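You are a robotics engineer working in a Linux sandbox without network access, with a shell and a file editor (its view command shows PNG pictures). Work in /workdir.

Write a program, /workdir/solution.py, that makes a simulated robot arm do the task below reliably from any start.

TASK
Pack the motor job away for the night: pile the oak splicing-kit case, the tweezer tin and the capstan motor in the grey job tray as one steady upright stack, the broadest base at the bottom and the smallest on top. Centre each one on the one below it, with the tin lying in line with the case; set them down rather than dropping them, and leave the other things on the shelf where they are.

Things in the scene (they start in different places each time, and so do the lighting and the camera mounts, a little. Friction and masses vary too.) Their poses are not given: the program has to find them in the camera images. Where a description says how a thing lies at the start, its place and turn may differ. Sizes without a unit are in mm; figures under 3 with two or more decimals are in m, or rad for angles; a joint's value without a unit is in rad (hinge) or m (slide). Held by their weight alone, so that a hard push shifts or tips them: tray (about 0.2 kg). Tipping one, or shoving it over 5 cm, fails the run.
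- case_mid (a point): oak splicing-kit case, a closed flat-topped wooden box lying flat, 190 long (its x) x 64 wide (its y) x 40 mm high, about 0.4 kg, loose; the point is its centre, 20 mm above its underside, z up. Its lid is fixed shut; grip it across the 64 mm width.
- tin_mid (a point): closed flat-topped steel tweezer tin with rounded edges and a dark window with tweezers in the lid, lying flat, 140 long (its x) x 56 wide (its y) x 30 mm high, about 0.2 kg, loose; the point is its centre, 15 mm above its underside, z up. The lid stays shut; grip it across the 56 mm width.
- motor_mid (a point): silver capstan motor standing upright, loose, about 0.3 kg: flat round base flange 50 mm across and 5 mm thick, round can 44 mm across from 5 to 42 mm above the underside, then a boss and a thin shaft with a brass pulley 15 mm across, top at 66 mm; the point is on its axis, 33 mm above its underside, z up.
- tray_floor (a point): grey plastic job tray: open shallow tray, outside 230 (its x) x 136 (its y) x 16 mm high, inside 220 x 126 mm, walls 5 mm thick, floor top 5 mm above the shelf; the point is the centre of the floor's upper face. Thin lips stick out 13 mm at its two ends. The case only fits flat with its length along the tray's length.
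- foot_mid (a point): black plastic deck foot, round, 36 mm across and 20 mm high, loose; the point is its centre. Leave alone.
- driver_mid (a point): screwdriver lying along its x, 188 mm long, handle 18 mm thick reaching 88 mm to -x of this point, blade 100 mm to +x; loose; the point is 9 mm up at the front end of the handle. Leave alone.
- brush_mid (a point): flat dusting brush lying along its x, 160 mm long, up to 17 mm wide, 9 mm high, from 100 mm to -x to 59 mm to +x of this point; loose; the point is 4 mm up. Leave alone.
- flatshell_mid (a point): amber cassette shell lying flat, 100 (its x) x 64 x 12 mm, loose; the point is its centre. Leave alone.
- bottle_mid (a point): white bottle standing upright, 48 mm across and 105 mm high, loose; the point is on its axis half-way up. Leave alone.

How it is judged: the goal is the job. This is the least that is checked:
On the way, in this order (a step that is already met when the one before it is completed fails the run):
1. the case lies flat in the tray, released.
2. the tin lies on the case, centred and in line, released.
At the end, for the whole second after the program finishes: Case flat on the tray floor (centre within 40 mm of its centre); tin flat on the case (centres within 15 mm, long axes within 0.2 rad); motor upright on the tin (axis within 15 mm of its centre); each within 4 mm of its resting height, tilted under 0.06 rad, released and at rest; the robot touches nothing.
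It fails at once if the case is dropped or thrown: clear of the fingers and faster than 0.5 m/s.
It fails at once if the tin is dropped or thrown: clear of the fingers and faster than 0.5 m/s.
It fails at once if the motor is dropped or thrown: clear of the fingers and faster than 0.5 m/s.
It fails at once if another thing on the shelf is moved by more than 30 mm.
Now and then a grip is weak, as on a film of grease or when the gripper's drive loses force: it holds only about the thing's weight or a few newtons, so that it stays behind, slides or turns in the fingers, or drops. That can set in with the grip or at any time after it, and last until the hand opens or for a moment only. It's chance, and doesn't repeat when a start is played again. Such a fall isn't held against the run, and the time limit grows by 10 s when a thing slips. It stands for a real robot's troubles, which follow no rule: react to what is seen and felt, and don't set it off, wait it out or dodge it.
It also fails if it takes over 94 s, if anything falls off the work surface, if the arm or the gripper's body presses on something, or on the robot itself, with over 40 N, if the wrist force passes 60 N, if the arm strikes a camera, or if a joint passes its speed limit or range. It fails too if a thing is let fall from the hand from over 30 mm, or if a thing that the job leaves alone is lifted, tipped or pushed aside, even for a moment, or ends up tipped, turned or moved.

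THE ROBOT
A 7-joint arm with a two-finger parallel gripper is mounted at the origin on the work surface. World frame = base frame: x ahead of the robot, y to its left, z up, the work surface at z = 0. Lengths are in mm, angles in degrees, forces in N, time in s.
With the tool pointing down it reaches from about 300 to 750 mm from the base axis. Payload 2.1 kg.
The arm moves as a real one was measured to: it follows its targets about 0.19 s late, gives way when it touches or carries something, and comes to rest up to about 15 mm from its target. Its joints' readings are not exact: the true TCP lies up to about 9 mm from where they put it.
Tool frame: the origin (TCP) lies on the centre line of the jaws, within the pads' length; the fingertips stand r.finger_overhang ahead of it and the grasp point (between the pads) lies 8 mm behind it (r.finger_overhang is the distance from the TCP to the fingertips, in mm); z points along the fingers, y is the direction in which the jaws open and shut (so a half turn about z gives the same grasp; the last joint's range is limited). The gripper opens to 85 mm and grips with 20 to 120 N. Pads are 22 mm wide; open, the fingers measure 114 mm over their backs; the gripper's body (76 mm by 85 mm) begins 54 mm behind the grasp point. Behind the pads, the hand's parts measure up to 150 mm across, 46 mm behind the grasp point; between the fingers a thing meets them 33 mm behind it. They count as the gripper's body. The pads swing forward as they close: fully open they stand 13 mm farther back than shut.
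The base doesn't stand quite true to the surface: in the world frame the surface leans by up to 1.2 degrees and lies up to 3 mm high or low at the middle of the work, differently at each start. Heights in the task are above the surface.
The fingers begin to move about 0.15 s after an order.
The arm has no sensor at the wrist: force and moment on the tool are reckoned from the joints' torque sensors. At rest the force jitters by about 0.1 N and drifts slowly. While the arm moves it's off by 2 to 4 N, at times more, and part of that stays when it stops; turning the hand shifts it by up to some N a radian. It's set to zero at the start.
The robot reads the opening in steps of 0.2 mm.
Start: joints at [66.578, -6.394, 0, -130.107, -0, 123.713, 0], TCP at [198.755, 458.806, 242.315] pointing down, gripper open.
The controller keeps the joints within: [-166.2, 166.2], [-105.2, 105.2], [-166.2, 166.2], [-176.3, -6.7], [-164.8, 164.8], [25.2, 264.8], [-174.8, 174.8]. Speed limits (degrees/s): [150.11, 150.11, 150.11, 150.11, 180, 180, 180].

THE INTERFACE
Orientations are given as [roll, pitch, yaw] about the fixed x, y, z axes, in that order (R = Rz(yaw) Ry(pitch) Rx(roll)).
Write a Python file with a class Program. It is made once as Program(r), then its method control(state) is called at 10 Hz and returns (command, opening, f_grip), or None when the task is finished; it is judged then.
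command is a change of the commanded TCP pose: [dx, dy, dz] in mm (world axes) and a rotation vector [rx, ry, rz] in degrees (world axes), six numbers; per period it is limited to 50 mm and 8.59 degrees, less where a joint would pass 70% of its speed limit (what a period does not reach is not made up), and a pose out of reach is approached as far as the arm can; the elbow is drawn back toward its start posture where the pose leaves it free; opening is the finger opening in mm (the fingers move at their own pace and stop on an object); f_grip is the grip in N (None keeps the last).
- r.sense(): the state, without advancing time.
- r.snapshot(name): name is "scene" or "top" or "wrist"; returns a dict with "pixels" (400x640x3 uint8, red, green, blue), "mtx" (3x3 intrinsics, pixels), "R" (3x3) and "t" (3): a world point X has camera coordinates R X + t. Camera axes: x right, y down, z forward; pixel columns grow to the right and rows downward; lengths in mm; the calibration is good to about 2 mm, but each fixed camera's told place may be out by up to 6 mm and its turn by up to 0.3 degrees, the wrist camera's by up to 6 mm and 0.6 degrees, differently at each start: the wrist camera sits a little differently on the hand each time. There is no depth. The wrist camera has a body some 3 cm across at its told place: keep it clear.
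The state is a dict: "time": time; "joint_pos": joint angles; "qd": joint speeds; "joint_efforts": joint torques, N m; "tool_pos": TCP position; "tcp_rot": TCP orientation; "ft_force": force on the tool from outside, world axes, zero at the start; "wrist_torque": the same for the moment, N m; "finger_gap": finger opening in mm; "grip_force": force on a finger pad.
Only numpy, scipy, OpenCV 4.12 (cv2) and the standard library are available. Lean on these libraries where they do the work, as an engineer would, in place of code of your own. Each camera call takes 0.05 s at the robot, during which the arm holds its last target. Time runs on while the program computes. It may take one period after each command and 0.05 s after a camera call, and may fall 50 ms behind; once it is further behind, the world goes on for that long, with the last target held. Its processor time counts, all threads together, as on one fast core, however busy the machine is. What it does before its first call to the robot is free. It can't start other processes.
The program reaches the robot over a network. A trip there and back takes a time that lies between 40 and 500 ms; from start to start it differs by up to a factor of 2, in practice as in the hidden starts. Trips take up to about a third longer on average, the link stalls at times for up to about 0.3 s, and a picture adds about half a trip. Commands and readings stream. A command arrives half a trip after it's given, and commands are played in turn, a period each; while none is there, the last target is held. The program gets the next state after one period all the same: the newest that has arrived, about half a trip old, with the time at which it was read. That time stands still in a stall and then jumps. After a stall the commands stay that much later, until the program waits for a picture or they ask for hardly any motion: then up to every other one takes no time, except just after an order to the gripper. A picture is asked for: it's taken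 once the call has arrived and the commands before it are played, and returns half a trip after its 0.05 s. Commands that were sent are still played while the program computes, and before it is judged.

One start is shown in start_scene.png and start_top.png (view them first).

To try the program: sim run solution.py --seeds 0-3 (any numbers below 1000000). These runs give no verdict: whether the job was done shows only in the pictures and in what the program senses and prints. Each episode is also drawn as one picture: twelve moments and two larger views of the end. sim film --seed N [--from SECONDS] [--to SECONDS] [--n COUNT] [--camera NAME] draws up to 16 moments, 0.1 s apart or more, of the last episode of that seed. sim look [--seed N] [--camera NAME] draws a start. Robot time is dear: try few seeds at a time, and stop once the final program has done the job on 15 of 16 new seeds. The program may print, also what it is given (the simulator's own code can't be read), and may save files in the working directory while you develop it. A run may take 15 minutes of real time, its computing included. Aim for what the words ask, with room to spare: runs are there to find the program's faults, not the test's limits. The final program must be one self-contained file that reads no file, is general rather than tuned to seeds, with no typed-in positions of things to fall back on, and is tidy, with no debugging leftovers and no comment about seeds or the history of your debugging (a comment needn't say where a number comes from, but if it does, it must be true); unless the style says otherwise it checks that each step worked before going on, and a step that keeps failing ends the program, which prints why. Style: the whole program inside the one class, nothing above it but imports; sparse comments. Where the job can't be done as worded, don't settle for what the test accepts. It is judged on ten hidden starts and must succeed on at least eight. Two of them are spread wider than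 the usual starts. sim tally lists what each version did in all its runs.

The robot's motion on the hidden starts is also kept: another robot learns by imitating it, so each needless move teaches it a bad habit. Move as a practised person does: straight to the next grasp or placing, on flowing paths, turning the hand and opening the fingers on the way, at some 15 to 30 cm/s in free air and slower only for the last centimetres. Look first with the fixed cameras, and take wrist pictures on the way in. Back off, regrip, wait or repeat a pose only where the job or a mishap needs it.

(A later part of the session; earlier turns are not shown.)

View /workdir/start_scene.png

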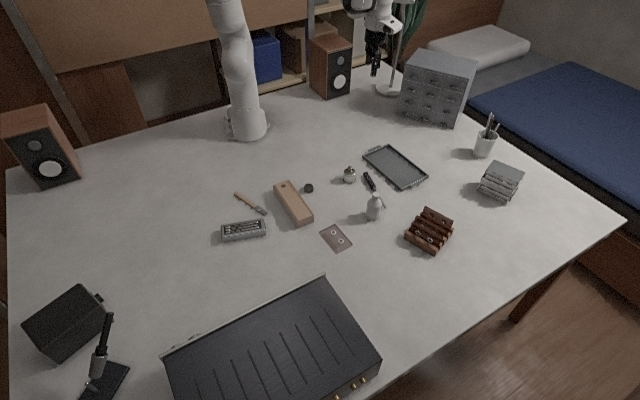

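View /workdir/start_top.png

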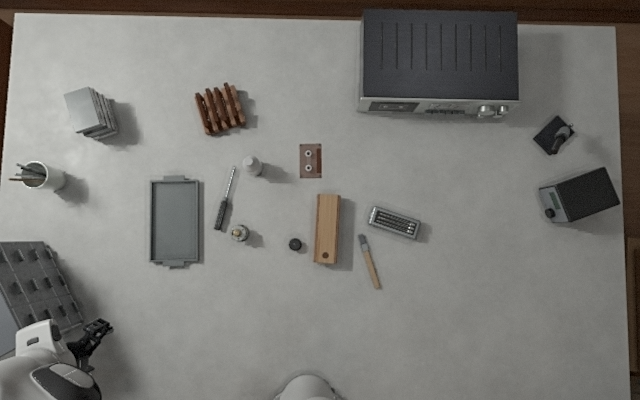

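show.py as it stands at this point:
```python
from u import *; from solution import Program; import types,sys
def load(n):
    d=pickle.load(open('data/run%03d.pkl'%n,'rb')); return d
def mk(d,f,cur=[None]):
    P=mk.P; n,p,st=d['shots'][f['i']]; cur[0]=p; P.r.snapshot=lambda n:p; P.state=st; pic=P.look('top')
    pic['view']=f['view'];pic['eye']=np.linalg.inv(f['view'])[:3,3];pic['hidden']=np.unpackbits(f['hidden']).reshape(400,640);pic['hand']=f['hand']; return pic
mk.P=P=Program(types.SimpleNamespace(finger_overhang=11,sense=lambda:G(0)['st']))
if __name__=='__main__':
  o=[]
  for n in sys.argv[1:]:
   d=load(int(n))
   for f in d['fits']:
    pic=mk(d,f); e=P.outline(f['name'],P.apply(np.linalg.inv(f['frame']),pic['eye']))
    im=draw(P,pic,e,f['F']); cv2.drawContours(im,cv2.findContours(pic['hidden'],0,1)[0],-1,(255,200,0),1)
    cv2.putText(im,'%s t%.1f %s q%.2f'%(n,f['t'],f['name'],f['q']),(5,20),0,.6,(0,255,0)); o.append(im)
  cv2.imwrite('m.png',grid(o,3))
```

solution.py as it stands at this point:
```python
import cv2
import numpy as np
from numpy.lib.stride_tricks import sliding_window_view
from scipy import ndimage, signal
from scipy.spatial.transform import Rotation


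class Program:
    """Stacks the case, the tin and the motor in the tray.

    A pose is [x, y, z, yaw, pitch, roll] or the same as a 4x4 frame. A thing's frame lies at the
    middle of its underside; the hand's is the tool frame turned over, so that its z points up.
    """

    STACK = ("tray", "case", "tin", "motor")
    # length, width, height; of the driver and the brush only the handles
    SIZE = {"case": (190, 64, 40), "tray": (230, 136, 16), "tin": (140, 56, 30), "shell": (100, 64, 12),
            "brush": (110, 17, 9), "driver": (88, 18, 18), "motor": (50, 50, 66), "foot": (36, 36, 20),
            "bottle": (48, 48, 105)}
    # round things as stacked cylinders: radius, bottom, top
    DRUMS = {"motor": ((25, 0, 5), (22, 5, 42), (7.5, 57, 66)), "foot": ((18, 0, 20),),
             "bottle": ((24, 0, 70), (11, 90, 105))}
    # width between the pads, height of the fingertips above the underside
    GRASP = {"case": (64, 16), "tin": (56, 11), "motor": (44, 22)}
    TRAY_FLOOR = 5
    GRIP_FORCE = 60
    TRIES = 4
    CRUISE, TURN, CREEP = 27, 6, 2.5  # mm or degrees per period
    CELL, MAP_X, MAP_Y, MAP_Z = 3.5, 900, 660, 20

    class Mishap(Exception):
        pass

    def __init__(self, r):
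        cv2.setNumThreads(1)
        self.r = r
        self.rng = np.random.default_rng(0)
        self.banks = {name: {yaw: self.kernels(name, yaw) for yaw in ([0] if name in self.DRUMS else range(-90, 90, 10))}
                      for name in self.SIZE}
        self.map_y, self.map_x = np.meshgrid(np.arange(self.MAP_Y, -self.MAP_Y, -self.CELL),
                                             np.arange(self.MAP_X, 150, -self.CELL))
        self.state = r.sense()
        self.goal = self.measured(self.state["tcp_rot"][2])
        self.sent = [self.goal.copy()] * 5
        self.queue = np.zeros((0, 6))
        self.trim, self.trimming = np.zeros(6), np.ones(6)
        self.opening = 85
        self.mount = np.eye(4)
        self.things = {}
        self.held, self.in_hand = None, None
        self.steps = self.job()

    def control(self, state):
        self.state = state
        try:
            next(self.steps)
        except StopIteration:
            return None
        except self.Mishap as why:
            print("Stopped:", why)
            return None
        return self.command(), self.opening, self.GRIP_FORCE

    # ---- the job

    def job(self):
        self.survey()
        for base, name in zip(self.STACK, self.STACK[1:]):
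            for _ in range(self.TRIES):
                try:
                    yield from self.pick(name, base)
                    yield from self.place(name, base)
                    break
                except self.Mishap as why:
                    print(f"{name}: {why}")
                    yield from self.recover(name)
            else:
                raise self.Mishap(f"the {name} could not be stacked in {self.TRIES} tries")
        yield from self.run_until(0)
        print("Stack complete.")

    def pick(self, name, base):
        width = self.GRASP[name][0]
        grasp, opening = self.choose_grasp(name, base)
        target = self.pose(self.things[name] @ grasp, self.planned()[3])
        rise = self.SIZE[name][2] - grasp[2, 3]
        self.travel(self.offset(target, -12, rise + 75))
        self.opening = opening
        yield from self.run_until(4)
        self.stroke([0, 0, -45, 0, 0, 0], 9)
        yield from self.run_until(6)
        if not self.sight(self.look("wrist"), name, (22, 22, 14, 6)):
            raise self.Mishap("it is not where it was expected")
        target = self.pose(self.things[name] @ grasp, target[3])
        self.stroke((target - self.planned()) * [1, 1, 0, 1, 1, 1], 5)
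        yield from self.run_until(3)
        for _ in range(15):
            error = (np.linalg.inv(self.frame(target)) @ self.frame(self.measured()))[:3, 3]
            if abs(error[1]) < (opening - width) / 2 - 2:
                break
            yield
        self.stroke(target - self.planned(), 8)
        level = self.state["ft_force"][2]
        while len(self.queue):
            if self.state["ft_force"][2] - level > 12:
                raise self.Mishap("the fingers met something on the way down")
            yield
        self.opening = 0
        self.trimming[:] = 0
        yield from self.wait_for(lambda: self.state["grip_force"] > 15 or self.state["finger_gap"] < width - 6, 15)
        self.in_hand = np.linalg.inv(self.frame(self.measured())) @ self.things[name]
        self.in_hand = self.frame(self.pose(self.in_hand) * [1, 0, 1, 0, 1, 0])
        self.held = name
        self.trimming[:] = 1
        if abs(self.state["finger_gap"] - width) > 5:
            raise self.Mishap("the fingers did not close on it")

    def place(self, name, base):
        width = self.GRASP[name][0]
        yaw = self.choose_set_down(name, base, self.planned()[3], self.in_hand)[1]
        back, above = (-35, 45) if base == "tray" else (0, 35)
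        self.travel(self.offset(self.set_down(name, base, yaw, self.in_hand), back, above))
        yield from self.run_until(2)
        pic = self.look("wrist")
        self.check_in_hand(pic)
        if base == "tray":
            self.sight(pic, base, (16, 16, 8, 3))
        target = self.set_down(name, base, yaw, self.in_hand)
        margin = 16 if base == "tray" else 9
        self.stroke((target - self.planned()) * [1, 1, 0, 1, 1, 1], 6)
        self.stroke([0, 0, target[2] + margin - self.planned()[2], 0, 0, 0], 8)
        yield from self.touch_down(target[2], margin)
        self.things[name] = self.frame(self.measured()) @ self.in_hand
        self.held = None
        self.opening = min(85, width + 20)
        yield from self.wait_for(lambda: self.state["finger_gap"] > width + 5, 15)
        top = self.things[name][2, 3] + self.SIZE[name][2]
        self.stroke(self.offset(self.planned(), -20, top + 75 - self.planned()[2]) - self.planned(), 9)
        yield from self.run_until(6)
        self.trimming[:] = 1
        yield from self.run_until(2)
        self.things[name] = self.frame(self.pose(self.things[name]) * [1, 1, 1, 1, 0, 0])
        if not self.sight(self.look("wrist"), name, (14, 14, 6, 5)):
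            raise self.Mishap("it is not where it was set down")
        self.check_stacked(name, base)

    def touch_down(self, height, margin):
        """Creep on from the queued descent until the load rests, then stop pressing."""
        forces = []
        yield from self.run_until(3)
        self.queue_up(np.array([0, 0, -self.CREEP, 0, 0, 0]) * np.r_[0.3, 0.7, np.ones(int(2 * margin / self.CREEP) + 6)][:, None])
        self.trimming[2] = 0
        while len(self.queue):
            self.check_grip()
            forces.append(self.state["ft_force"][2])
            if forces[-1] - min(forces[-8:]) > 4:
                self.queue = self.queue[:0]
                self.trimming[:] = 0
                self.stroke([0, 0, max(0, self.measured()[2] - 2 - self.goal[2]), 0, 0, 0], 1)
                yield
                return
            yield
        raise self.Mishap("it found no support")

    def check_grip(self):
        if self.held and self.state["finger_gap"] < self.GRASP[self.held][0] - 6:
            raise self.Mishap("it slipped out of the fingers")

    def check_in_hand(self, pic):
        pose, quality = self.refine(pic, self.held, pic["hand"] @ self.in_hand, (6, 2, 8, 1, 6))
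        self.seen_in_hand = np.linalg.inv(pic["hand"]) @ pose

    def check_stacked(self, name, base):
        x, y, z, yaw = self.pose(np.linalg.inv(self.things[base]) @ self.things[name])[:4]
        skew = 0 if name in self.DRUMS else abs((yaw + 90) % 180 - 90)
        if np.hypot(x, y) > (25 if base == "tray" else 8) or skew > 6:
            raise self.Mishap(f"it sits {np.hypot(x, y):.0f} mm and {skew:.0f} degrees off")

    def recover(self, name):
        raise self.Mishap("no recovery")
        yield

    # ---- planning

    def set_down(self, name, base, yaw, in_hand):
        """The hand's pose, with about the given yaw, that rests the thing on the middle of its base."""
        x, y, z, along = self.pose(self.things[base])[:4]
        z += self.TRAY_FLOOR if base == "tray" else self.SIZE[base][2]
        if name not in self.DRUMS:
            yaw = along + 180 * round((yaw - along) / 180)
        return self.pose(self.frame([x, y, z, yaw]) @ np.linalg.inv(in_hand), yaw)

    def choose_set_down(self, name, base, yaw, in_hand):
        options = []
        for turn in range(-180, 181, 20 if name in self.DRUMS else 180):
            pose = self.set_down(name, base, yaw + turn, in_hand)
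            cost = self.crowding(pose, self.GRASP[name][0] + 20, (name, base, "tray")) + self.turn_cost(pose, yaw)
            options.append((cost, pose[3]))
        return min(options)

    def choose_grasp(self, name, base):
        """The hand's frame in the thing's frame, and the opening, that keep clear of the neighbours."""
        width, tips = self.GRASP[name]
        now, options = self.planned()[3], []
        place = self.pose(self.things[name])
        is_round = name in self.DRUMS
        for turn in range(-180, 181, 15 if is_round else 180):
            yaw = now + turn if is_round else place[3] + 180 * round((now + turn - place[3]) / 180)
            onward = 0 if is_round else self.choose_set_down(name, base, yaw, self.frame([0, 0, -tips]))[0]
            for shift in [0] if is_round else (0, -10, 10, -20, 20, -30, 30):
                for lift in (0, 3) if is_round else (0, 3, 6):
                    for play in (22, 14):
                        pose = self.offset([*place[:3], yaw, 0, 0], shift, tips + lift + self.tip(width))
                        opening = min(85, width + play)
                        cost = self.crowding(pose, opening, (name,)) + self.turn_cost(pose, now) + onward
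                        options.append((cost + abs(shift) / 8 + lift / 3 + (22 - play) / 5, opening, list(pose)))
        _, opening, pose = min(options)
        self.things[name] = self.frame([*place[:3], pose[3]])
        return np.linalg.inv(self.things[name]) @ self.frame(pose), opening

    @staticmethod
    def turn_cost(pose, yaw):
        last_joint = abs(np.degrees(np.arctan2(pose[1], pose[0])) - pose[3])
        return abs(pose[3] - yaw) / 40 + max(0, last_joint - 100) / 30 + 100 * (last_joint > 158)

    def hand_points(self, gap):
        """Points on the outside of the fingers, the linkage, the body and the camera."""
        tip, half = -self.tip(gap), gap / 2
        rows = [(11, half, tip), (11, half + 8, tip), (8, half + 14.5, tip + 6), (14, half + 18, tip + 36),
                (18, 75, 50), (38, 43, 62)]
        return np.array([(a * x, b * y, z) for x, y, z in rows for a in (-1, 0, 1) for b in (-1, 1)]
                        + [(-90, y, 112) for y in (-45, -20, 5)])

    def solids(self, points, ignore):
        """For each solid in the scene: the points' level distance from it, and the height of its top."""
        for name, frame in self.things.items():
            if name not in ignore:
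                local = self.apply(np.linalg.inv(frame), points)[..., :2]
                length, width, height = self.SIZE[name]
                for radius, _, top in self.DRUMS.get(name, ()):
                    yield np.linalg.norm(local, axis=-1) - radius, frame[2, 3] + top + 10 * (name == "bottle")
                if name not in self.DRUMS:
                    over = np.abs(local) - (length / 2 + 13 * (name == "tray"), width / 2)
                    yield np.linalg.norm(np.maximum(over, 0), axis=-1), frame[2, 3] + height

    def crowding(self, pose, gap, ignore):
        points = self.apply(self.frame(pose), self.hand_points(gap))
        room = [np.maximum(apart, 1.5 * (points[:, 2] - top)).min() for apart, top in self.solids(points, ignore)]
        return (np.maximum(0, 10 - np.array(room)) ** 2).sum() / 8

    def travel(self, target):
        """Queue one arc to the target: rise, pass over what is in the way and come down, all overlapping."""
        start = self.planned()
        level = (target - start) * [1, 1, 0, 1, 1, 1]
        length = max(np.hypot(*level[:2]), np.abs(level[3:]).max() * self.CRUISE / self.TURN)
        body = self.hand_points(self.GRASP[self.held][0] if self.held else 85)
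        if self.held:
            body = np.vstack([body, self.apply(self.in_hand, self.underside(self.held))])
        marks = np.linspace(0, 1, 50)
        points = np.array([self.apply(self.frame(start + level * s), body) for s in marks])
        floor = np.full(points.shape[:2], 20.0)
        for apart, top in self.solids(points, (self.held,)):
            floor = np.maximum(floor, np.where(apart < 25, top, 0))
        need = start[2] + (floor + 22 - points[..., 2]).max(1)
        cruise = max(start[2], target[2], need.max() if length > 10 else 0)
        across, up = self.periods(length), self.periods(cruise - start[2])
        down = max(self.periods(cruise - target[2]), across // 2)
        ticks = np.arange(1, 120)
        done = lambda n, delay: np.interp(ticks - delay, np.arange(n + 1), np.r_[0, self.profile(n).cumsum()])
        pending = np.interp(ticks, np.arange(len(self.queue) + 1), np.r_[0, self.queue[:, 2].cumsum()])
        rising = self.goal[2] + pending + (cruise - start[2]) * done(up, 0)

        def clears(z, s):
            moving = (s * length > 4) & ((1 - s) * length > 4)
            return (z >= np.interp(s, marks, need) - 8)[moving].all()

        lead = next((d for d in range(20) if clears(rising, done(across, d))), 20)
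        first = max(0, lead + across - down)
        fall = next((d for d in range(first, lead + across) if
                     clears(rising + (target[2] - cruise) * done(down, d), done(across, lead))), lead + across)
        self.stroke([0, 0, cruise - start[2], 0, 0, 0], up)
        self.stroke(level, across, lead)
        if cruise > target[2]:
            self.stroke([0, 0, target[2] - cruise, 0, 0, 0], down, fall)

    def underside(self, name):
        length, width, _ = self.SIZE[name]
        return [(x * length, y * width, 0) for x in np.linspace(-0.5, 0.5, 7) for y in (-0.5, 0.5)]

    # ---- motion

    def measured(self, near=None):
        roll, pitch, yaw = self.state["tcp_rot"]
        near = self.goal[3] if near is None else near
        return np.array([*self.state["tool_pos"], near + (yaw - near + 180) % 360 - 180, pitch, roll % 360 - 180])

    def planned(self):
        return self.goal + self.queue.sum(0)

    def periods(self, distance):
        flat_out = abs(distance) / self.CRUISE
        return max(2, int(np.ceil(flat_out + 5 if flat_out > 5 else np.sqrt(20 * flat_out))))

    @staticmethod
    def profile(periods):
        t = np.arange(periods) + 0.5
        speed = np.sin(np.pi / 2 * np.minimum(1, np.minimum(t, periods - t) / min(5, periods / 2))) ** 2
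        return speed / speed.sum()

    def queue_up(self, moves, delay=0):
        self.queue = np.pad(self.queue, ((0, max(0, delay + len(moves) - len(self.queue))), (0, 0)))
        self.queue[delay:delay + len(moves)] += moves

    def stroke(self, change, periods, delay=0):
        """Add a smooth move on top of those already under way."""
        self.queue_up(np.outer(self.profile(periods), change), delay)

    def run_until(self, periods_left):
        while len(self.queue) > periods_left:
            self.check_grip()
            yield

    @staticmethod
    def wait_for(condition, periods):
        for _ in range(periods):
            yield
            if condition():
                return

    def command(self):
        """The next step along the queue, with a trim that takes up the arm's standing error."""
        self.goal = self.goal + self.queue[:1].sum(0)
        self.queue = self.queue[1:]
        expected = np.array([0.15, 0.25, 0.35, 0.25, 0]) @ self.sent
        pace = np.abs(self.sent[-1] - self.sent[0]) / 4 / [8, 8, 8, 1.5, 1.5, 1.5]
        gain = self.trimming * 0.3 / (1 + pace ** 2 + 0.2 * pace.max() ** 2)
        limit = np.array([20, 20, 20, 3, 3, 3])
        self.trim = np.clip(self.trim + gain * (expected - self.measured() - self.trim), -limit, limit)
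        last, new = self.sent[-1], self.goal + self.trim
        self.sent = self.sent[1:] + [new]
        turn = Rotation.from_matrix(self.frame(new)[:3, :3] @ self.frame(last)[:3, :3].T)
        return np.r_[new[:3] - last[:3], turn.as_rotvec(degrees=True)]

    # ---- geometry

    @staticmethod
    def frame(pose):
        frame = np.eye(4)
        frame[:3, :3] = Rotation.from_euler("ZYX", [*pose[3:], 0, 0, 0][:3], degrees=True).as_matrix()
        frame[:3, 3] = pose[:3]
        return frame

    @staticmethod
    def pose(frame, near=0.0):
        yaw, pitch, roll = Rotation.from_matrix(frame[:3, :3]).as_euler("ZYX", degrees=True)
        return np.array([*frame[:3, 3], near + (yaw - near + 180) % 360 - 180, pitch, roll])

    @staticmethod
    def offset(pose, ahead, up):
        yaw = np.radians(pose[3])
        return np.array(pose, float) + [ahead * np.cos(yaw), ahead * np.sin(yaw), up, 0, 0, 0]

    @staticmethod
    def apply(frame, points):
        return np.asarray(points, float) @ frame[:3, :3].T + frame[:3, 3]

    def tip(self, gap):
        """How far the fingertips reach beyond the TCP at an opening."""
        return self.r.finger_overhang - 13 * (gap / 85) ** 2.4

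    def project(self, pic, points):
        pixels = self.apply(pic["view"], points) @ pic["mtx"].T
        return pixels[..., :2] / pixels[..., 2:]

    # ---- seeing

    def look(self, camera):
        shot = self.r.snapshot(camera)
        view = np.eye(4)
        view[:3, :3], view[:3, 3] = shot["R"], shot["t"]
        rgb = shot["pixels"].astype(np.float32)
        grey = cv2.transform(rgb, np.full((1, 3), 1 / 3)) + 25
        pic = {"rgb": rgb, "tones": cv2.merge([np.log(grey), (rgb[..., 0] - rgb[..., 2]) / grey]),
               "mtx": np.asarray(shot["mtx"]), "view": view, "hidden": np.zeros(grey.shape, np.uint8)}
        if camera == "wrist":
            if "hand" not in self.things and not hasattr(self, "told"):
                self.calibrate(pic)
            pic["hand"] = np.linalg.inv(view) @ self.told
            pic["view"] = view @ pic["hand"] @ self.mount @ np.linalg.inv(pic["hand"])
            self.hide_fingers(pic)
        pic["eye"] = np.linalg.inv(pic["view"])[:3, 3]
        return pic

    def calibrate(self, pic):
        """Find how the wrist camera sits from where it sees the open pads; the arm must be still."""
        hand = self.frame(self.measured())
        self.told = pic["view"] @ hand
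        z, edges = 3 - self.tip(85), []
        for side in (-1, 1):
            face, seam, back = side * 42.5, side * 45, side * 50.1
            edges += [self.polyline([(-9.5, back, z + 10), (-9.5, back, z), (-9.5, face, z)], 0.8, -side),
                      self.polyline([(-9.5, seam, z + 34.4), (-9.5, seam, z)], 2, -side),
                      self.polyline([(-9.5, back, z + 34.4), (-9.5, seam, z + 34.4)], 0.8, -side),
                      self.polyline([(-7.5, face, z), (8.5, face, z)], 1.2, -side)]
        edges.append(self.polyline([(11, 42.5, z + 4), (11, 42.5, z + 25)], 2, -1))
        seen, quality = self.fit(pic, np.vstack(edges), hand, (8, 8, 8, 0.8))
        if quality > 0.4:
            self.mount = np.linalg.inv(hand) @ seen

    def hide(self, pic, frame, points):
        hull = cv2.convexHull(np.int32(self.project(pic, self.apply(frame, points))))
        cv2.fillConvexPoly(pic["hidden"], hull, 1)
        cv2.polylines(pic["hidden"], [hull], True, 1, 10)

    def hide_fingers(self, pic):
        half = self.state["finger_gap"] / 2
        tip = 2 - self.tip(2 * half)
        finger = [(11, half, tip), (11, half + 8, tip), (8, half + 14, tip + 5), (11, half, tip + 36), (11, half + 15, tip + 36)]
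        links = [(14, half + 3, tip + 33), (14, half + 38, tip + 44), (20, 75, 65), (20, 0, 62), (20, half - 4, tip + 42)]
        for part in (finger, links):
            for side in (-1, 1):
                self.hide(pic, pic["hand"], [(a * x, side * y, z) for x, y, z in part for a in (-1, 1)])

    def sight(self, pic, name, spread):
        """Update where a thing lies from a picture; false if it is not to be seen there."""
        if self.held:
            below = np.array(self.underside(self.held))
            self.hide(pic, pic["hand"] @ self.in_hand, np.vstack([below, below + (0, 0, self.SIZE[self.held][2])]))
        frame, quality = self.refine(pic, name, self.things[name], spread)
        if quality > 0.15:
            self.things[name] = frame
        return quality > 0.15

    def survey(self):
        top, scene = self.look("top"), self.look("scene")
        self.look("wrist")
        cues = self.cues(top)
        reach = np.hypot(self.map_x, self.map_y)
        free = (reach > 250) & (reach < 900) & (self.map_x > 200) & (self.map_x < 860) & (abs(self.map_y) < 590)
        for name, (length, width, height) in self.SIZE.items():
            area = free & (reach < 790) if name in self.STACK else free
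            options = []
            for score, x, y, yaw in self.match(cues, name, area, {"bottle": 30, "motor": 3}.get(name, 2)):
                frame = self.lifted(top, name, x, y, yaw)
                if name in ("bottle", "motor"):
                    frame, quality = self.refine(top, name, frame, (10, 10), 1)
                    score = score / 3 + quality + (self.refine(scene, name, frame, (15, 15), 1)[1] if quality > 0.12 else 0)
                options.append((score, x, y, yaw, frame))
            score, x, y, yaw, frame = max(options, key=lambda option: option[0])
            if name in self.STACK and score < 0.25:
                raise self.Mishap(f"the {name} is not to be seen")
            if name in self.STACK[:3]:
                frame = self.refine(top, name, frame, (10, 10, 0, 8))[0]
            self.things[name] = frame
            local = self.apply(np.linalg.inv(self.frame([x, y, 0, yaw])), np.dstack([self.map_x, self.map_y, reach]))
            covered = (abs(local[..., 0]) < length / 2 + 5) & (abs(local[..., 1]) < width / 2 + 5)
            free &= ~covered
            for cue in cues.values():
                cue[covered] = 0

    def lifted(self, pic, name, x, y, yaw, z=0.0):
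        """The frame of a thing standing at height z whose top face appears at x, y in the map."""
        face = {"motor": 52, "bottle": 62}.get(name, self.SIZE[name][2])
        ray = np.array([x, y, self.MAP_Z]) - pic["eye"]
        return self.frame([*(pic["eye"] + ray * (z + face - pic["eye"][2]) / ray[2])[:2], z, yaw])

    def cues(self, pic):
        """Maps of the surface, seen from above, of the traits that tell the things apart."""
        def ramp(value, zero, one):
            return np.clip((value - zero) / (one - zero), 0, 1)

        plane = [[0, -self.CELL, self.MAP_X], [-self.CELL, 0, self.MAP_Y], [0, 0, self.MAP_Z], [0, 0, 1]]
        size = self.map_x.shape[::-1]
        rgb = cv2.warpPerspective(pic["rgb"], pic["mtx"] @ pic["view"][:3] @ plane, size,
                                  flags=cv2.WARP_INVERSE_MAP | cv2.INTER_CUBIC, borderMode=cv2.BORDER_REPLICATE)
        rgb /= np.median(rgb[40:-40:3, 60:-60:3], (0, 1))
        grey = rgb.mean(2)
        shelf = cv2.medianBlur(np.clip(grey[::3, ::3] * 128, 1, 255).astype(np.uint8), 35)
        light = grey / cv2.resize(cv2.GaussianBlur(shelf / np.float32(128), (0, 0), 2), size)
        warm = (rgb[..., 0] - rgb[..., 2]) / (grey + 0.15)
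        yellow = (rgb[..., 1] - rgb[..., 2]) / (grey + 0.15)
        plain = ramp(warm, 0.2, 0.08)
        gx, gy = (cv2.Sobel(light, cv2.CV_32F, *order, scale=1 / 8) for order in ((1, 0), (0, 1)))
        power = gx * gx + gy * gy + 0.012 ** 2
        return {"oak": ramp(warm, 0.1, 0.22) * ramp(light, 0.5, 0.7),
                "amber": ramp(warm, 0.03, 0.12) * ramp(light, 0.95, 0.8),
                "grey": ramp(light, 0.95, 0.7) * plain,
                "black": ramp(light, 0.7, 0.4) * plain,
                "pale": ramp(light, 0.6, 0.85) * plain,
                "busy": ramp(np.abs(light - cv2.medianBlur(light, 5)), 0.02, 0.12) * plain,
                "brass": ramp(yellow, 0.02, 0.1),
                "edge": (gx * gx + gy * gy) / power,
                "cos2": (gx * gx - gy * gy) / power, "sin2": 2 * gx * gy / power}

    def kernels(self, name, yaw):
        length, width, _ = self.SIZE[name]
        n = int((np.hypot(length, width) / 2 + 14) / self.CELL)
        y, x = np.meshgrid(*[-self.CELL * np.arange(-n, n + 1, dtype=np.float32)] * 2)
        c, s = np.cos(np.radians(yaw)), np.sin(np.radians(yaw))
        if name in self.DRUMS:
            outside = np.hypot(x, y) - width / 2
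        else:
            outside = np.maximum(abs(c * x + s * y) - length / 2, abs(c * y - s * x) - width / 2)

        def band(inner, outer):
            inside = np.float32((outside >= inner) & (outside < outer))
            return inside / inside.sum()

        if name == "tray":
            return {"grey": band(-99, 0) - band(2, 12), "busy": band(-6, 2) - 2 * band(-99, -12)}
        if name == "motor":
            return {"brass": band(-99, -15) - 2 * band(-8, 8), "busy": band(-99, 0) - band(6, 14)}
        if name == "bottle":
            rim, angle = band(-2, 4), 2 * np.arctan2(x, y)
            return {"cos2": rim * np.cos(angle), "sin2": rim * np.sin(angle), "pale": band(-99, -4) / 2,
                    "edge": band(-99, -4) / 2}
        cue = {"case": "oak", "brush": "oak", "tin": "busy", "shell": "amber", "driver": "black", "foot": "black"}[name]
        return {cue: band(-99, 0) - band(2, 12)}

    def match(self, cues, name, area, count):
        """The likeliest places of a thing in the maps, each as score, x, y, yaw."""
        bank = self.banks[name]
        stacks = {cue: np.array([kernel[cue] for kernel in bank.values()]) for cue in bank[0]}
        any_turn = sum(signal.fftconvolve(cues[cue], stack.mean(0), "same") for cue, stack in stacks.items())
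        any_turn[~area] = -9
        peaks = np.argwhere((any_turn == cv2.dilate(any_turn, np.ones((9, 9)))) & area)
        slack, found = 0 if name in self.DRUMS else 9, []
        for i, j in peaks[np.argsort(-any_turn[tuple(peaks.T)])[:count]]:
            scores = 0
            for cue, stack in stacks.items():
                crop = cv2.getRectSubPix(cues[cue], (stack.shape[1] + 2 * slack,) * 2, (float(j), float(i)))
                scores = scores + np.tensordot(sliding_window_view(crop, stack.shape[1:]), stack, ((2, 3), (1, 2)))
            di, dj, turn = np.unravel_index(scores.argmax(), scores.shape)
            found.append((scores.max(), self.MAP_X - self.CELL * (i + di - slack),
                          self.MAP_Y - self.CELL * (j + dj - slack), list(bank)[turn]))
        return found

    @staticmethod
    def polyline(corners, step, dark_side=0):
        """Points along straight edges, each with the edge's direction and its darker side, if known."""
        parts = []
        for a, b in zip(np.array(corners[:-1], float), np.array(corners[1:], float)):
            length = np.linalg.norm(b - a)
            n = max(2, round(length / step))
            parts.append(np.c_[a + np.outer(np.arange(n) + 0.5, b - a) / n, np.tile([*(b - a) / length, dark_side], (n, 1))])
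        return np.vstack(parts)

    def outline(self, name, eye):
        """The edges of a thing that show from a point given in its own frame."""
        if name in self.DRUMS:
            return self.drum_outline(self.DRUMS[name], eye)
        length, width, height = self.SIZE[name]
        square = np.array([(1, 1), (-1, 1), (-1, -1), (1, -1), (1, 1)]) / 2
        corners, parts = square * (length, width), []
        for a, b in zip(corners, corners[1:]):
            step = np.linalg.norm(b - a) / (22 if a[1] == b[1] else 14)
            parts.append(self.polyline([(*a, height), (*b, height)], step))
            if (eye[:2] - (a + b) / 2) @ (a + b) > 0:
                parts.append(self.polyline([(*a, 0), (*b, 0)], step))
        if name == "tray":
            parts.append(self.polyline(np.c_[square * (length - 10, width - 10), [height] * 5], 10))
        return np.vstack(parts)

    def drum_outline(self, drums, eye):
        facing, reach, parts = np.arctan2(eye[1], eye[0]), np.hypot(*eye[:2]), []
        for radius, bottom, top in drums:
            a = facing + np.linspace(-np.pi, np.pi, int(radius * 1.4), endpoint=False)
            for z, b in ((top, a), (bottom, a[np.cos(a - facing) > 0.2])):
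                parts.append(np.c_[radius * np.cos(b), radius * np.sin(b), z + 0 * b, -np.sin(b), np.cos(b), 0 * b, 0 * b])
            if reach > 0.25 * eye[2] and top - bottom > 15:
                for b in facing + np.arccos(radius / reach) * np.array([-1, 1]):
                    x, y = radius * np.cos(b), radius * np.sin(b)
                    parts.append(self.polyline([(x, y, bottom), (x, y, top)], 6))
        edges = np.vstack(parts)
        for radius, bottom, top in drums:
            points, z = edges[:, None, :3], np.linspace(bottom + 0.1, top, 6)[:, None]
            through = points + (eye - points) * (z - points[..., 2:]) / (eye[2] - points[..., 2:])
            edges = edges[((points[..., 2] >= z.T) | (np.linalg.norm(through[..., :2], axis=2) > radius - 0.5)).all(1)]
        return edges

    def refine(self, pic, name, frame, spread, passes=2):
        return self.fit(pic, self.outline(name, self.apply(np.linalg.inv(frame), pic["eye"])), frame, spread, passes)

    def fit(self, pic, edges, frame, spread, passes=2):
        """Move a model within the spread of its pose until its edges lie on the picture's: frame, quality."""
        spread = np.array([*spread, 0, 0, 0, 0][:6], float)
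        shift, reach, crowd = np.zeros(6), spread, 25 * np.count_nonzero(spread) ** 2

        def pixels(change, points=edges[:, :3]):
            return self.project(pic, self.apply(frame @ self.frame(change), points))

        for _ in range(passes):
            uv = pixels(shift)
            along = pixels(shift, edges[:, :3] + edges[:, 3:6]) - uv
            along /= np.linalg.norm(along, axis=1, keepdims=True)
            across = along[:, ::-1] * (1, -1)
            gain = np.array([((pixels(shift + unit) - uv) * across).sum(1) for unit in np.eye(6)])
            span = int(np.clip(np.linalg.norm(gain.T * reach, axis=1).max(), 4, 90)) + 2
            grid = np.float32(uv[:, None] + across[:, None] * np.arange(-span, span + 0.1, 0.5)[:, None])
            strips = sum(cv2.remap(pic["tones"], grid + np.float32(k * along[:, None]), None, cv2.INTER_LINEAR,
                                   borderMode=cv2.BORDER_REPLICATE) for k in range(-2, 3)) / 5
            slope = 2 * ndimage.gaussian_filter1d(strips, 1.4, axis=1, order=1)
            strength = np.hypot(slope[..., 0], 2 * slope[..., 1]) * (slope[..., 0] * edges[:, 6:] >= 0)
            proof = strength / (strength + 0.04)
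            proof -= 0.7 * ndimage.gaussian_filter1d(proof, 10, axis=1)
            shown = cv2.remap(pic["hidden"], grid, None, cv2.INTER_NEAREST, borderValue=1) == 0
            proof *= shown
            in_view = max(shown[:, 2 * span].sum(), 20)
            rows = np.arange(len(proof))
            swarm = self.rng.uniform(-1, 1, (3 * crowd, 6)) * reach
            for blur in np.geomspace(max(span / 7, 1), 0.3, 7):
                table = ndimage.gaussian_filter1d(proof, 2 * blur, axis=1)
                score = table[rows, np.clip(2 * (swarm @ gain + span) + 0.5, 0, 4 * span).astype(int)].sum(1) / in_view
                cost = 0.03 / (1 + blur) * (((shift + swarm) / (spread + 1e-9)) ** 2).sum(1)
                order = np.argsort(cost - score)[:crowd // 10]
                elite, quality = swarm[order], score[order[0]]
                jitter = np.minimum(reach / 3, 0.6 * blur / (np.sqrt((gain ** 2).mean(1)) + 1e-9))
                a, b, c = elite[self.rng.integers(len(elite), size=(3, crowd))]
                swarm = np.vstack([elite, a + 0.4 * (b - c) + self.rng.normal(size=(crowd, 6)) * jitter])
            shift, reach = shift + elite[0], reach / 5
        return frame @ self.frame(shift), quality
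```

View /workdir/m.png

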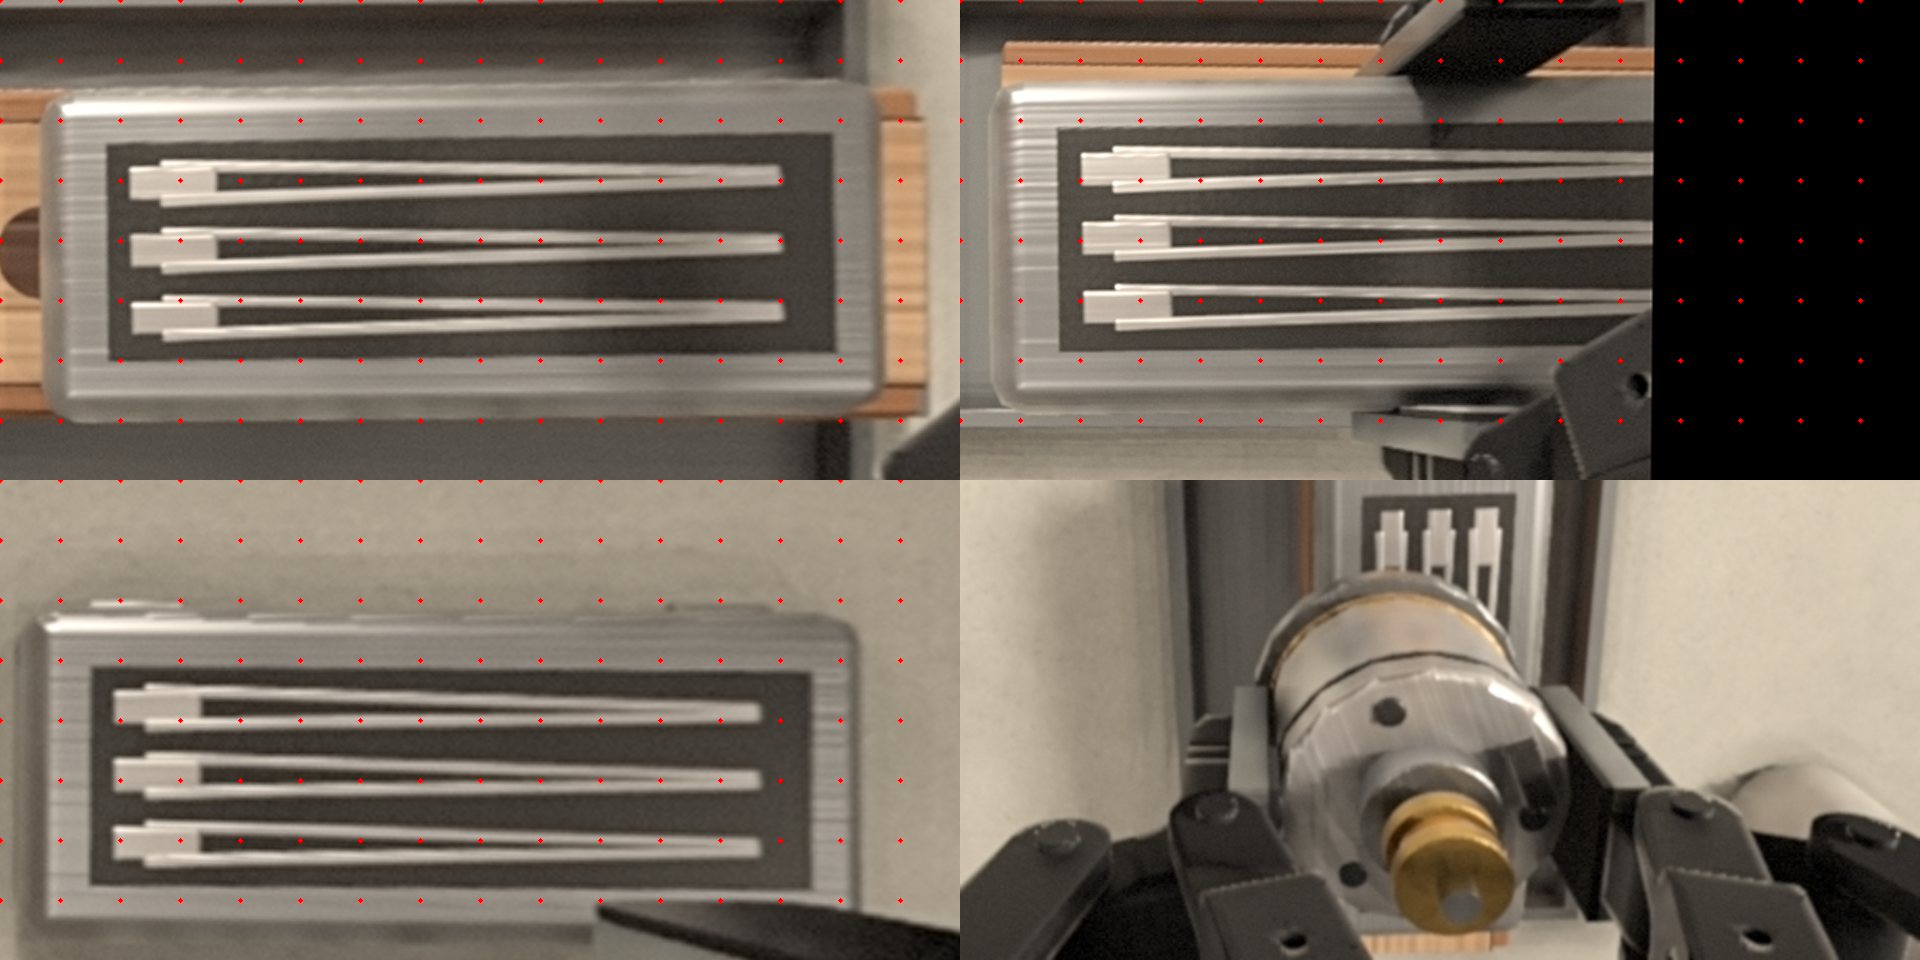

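```bash
cd /workdir; python3 - <<'E'
s=open('solution.py').read()
def rep(a,b):
    global s
    assert s.count(a)==1,a
    s=s.replace(a,b)
def between(a,b,new):
    global s
    i=s.index(a); j=s.index(b,i); s=s[:i]+new+s[j:]
rep('''        self.sent = [self.goal.copy()] * 5
''','''        self.sent, self.recent = self.goal, [self.goal] * 5
''')
rep('self.trim, self.trimming = np.zeros(6), np.ones(6)','self.bias, self.trim, self.trimming = np.zeros(6), np.zeros(6), np.ones(6)')
rep('self.mount = np.eye(4)','self.told, self.mount = None, np.eye(4)')
rep('if "hand" not in self.things and not hasattr(self, "told"):','if self.told is None:')
rep('''        shot = self.r.snapshot(camera)
''','''        shot = self.r.snapshot(camera)
        self.recent = self.recent[1:] + [self.goal]
''')
rep('''        self.state = state
        try:''','''        self.fresh, self.state = state["time"] > self.state["time"], state
        try:''')
rep('''        self.state = r.sense()
''','''        self.state, self.fresh = r.sense(), True
''')
between('    def command(self)','    # ---- geometry','''    def command(self):
        """The next step along the queue, with a PI trim against the arm's friction and sag."""
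        if self.fresh:
            error = np.array([0.15, 0.25, 0.35, 0.25, 0]) @ self.recent - self.measured()
            pace = np.abs(self.recent[-1] - self.recent[0]) / 4 / [8, 8, 8, 1.5, 1.5, 1.5]
            limit = np.array([15, 15, 15, 2.5, 2.5, 2.5])
            error = np.clip(error, -limit, limit) / (1 + pace ** 2 + 0.1 * pace.max() ** 2)
            self.bias = np.clip(self.bias + self.trimming * 0.15 * error, -limit, limit)
            self.trim += self.trimming * 0.7 * (self.bias + 0.6 * error - self.trim)
        self.goal = self.goal + self.queue[:1].sum(0)
        self.queue = self.queue[1:]
        self.recent = self.recent[1:] + [self.goal]
        last, self.sent = self.sent, self.goal + self.trim
        turn = Rotation.from_matrix(self.frame(self.sent)[:3, :3] @ self.frame(last)[:3, :3].T)
        return np.r_[self.sent[:3] - last[:3], turn.as_rotvec(degrees=True)]

''')
between('        square = np.array([(1, 1)','    def drum_outline','''
        def sides(inset):
            corners = np.array([(1, 1), (-1, 1), (-1, -1), (1, -1), (1, 1)]) * (length / 2 - inset, width / 2 - inset)
            for a, b in zip(corners, corners[1:]):
                yield a, b, np.linalg.norm(b - a) / (22 if a[1] == b[1] else 14), (eye[:2] - (a + b) / 2) @ (a + b) > 0

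        parts = []
        for a, b, step, faces_eye in sides(1 if name == "tin" else 0):
            if name == "tin":
                z = 2 if faces_eye else height - 2
                parts.append(self.polyline([(*a, z), (*b, z)], 2 * step))
            elif name == "tray":
                z = 0 if faces_eye else height
                parts.append(self.polyline([(*a, z), (*b, z)], step, self.DARK_INSIDE))
            else:
                parts += [self.polyline([(*a, z), (*b, z)], step) for z in ([height, 0] if faces_eye else [height])]
        if name == "tin":  # the window in the lid
            parts += [self.polyline([(*a, height), (*b, height)], step, self.DARK_INSIDE) for a, b, step, _ in sides(10)]
        if name == "tray":
            parts += [self.polyline([(*a, height), (*b, height)], step, 0 if faces_eye else self.DARK_INSIDE)
                      for a, b, step, faces_eye in sides(5)]
        return np.vstack(parts)

''')
rep('    TRAY_FLOOR = 5\n','    TRAY_FLOOR = 5\n    DARK_INSIDE = -1\n')
rep('(20, 75, 65), (20, 0, 62), (20, half - 4, tip + 42)]','(19, 75, 72), (19, 8, 73), (19, half - 4, tip + 46)]')
rep('cv2.polylines(pic["hidden"], [hull], True, 1, 10)','cv2.polylines(pic["hidden"], [hull], True, 1, 8)')
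rep('(reach < 900) & (self.map_x > 200) & (self.map_x < 860)','(reach < 860) & (self.map_x > 200) & (self.map_x < 830)')
rep('''            options = []
            for score, x, y, yaw in self.match''','''            if name == "bottle":
                area = area & (cv2.blur(cues["pale"], (9, 9)) > 0.5)
            options = []
            for score, x, y, yaw in self.match''')
open('solution.py','w').write(s)
E
cat > refit.py <<'E'
from show import *
o=[]
for n in sys.argv[2:]:
   d=load(int(n))
   for f in d['fits']:
    if f['hand'] is None or (sys.argv[1]!='all' and f['name'] not in sys.argv[1]): continue
    pic=mk(d,f); pic['hidden'][:]=0; P.hide_fingers(pic)
    if f['held'] and f['held']!=f['name']: pic['hidden']|=np.unpackbits(f['hidden']).reshape(400,640)
    R=[P.refine(pic,f['name'],f['frame'],f['spread']) for k in range(4)]; F,q=R[0]
    D=np.array([P.pose(np.linalg.inv(f['frame'])@a) for a,b in R])
    print(n,'%.1f'%f['t'],f['name'],'q',np.array([b for a,b in R]),D[0],'sd',D.std(0).round(1))
    e=P.outline(f['name'],P.apply(np.linalg.inv(f['frame']),pic['eye']))
    im=draw(P,pic,e,F); cv2.drawContours(im,cv2.findContours(pic['hidden'],0,1)[0],-1,(255,200,0),1)
    cv2.putText(im,'%s t%.1f %s q%.2f'%(n,f['t'],f['name'],q),(5,20),0,.6,(0,255,0)); o.append(im)
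cv2.imwrite('m.png',grid(o,3))
E
python3 refit.py all 0
```

View /workdir/m.png

```text
0 2.7 case q [0.49 0.48 0.49 0.48] [-7.62  2.71  5.72 -0.61  0.    0.  ] sd [0.1 0.1 0.2 0.1 0.  0. ]
0 7.0 case q [0.29 0.28 0.29 0.28] [ 4.26 -0.18 -2.85 -0.19  0.95  0.  ] sd [0.  0.1 0.2 0.  0.1 0. ]
0 7.0 tray q [0.47 0.48 0.49 0.49] [  0.27 -11.43   3.95  -0.3    0.     0.  ] sd [0.1 0.3 0.7 0.  0.  0. ]
0 9.8 case q [0.42 0.42 0.42 0.42] [ 2.39 -2.12 -1.81  0.41  0.    0.  ] sd [0.1 0.3 0.3 0.3 0.  0. ]
0 12.3 tin q [0.52 0.52 0.51 0.51] [ -6.29 -15.76  -5.23  -0.9    0.     0.  ] sd [0.1 0.1 0.2 0.  0.  0. ]
0 16.5 tin q [0.53 0.53 0.53 0.52] [-2.62 -0.13  4.28  0.19 -2.08  0.  ] sd [0.1 0.  0.2 0.1 0.2 0. ]
0 19.2 tin q [0.49 0.49 0.49 0.49] [-2.47 -1.19  2.03  0.62  0.    0.  ] sd [0.1 0.  0.1 0.1 0.  0. ]
0 20.9 motor q [0.29 0.29 0.3  0.28] [  0.6  -13.01  -3.88  -0.59   0.     0.  ] sd [0.3 0.1 0.9 0.6 0.  0. ]
0 24.5 motor q [0.32 0.32 0.31 0.32] [-0.22  0.46  0.8   0.07 -1.09  0.  ] sd [0.1 0.1 0.5 0.1 0.2 0. ]
0 27.6 motor q [0.31 0.31 0.31 0.31] [-0.03 -1.61  2.11  0.36  0.    0.  ] sd [0.1 0.1 0.4 0.3 0.  0. ]
```

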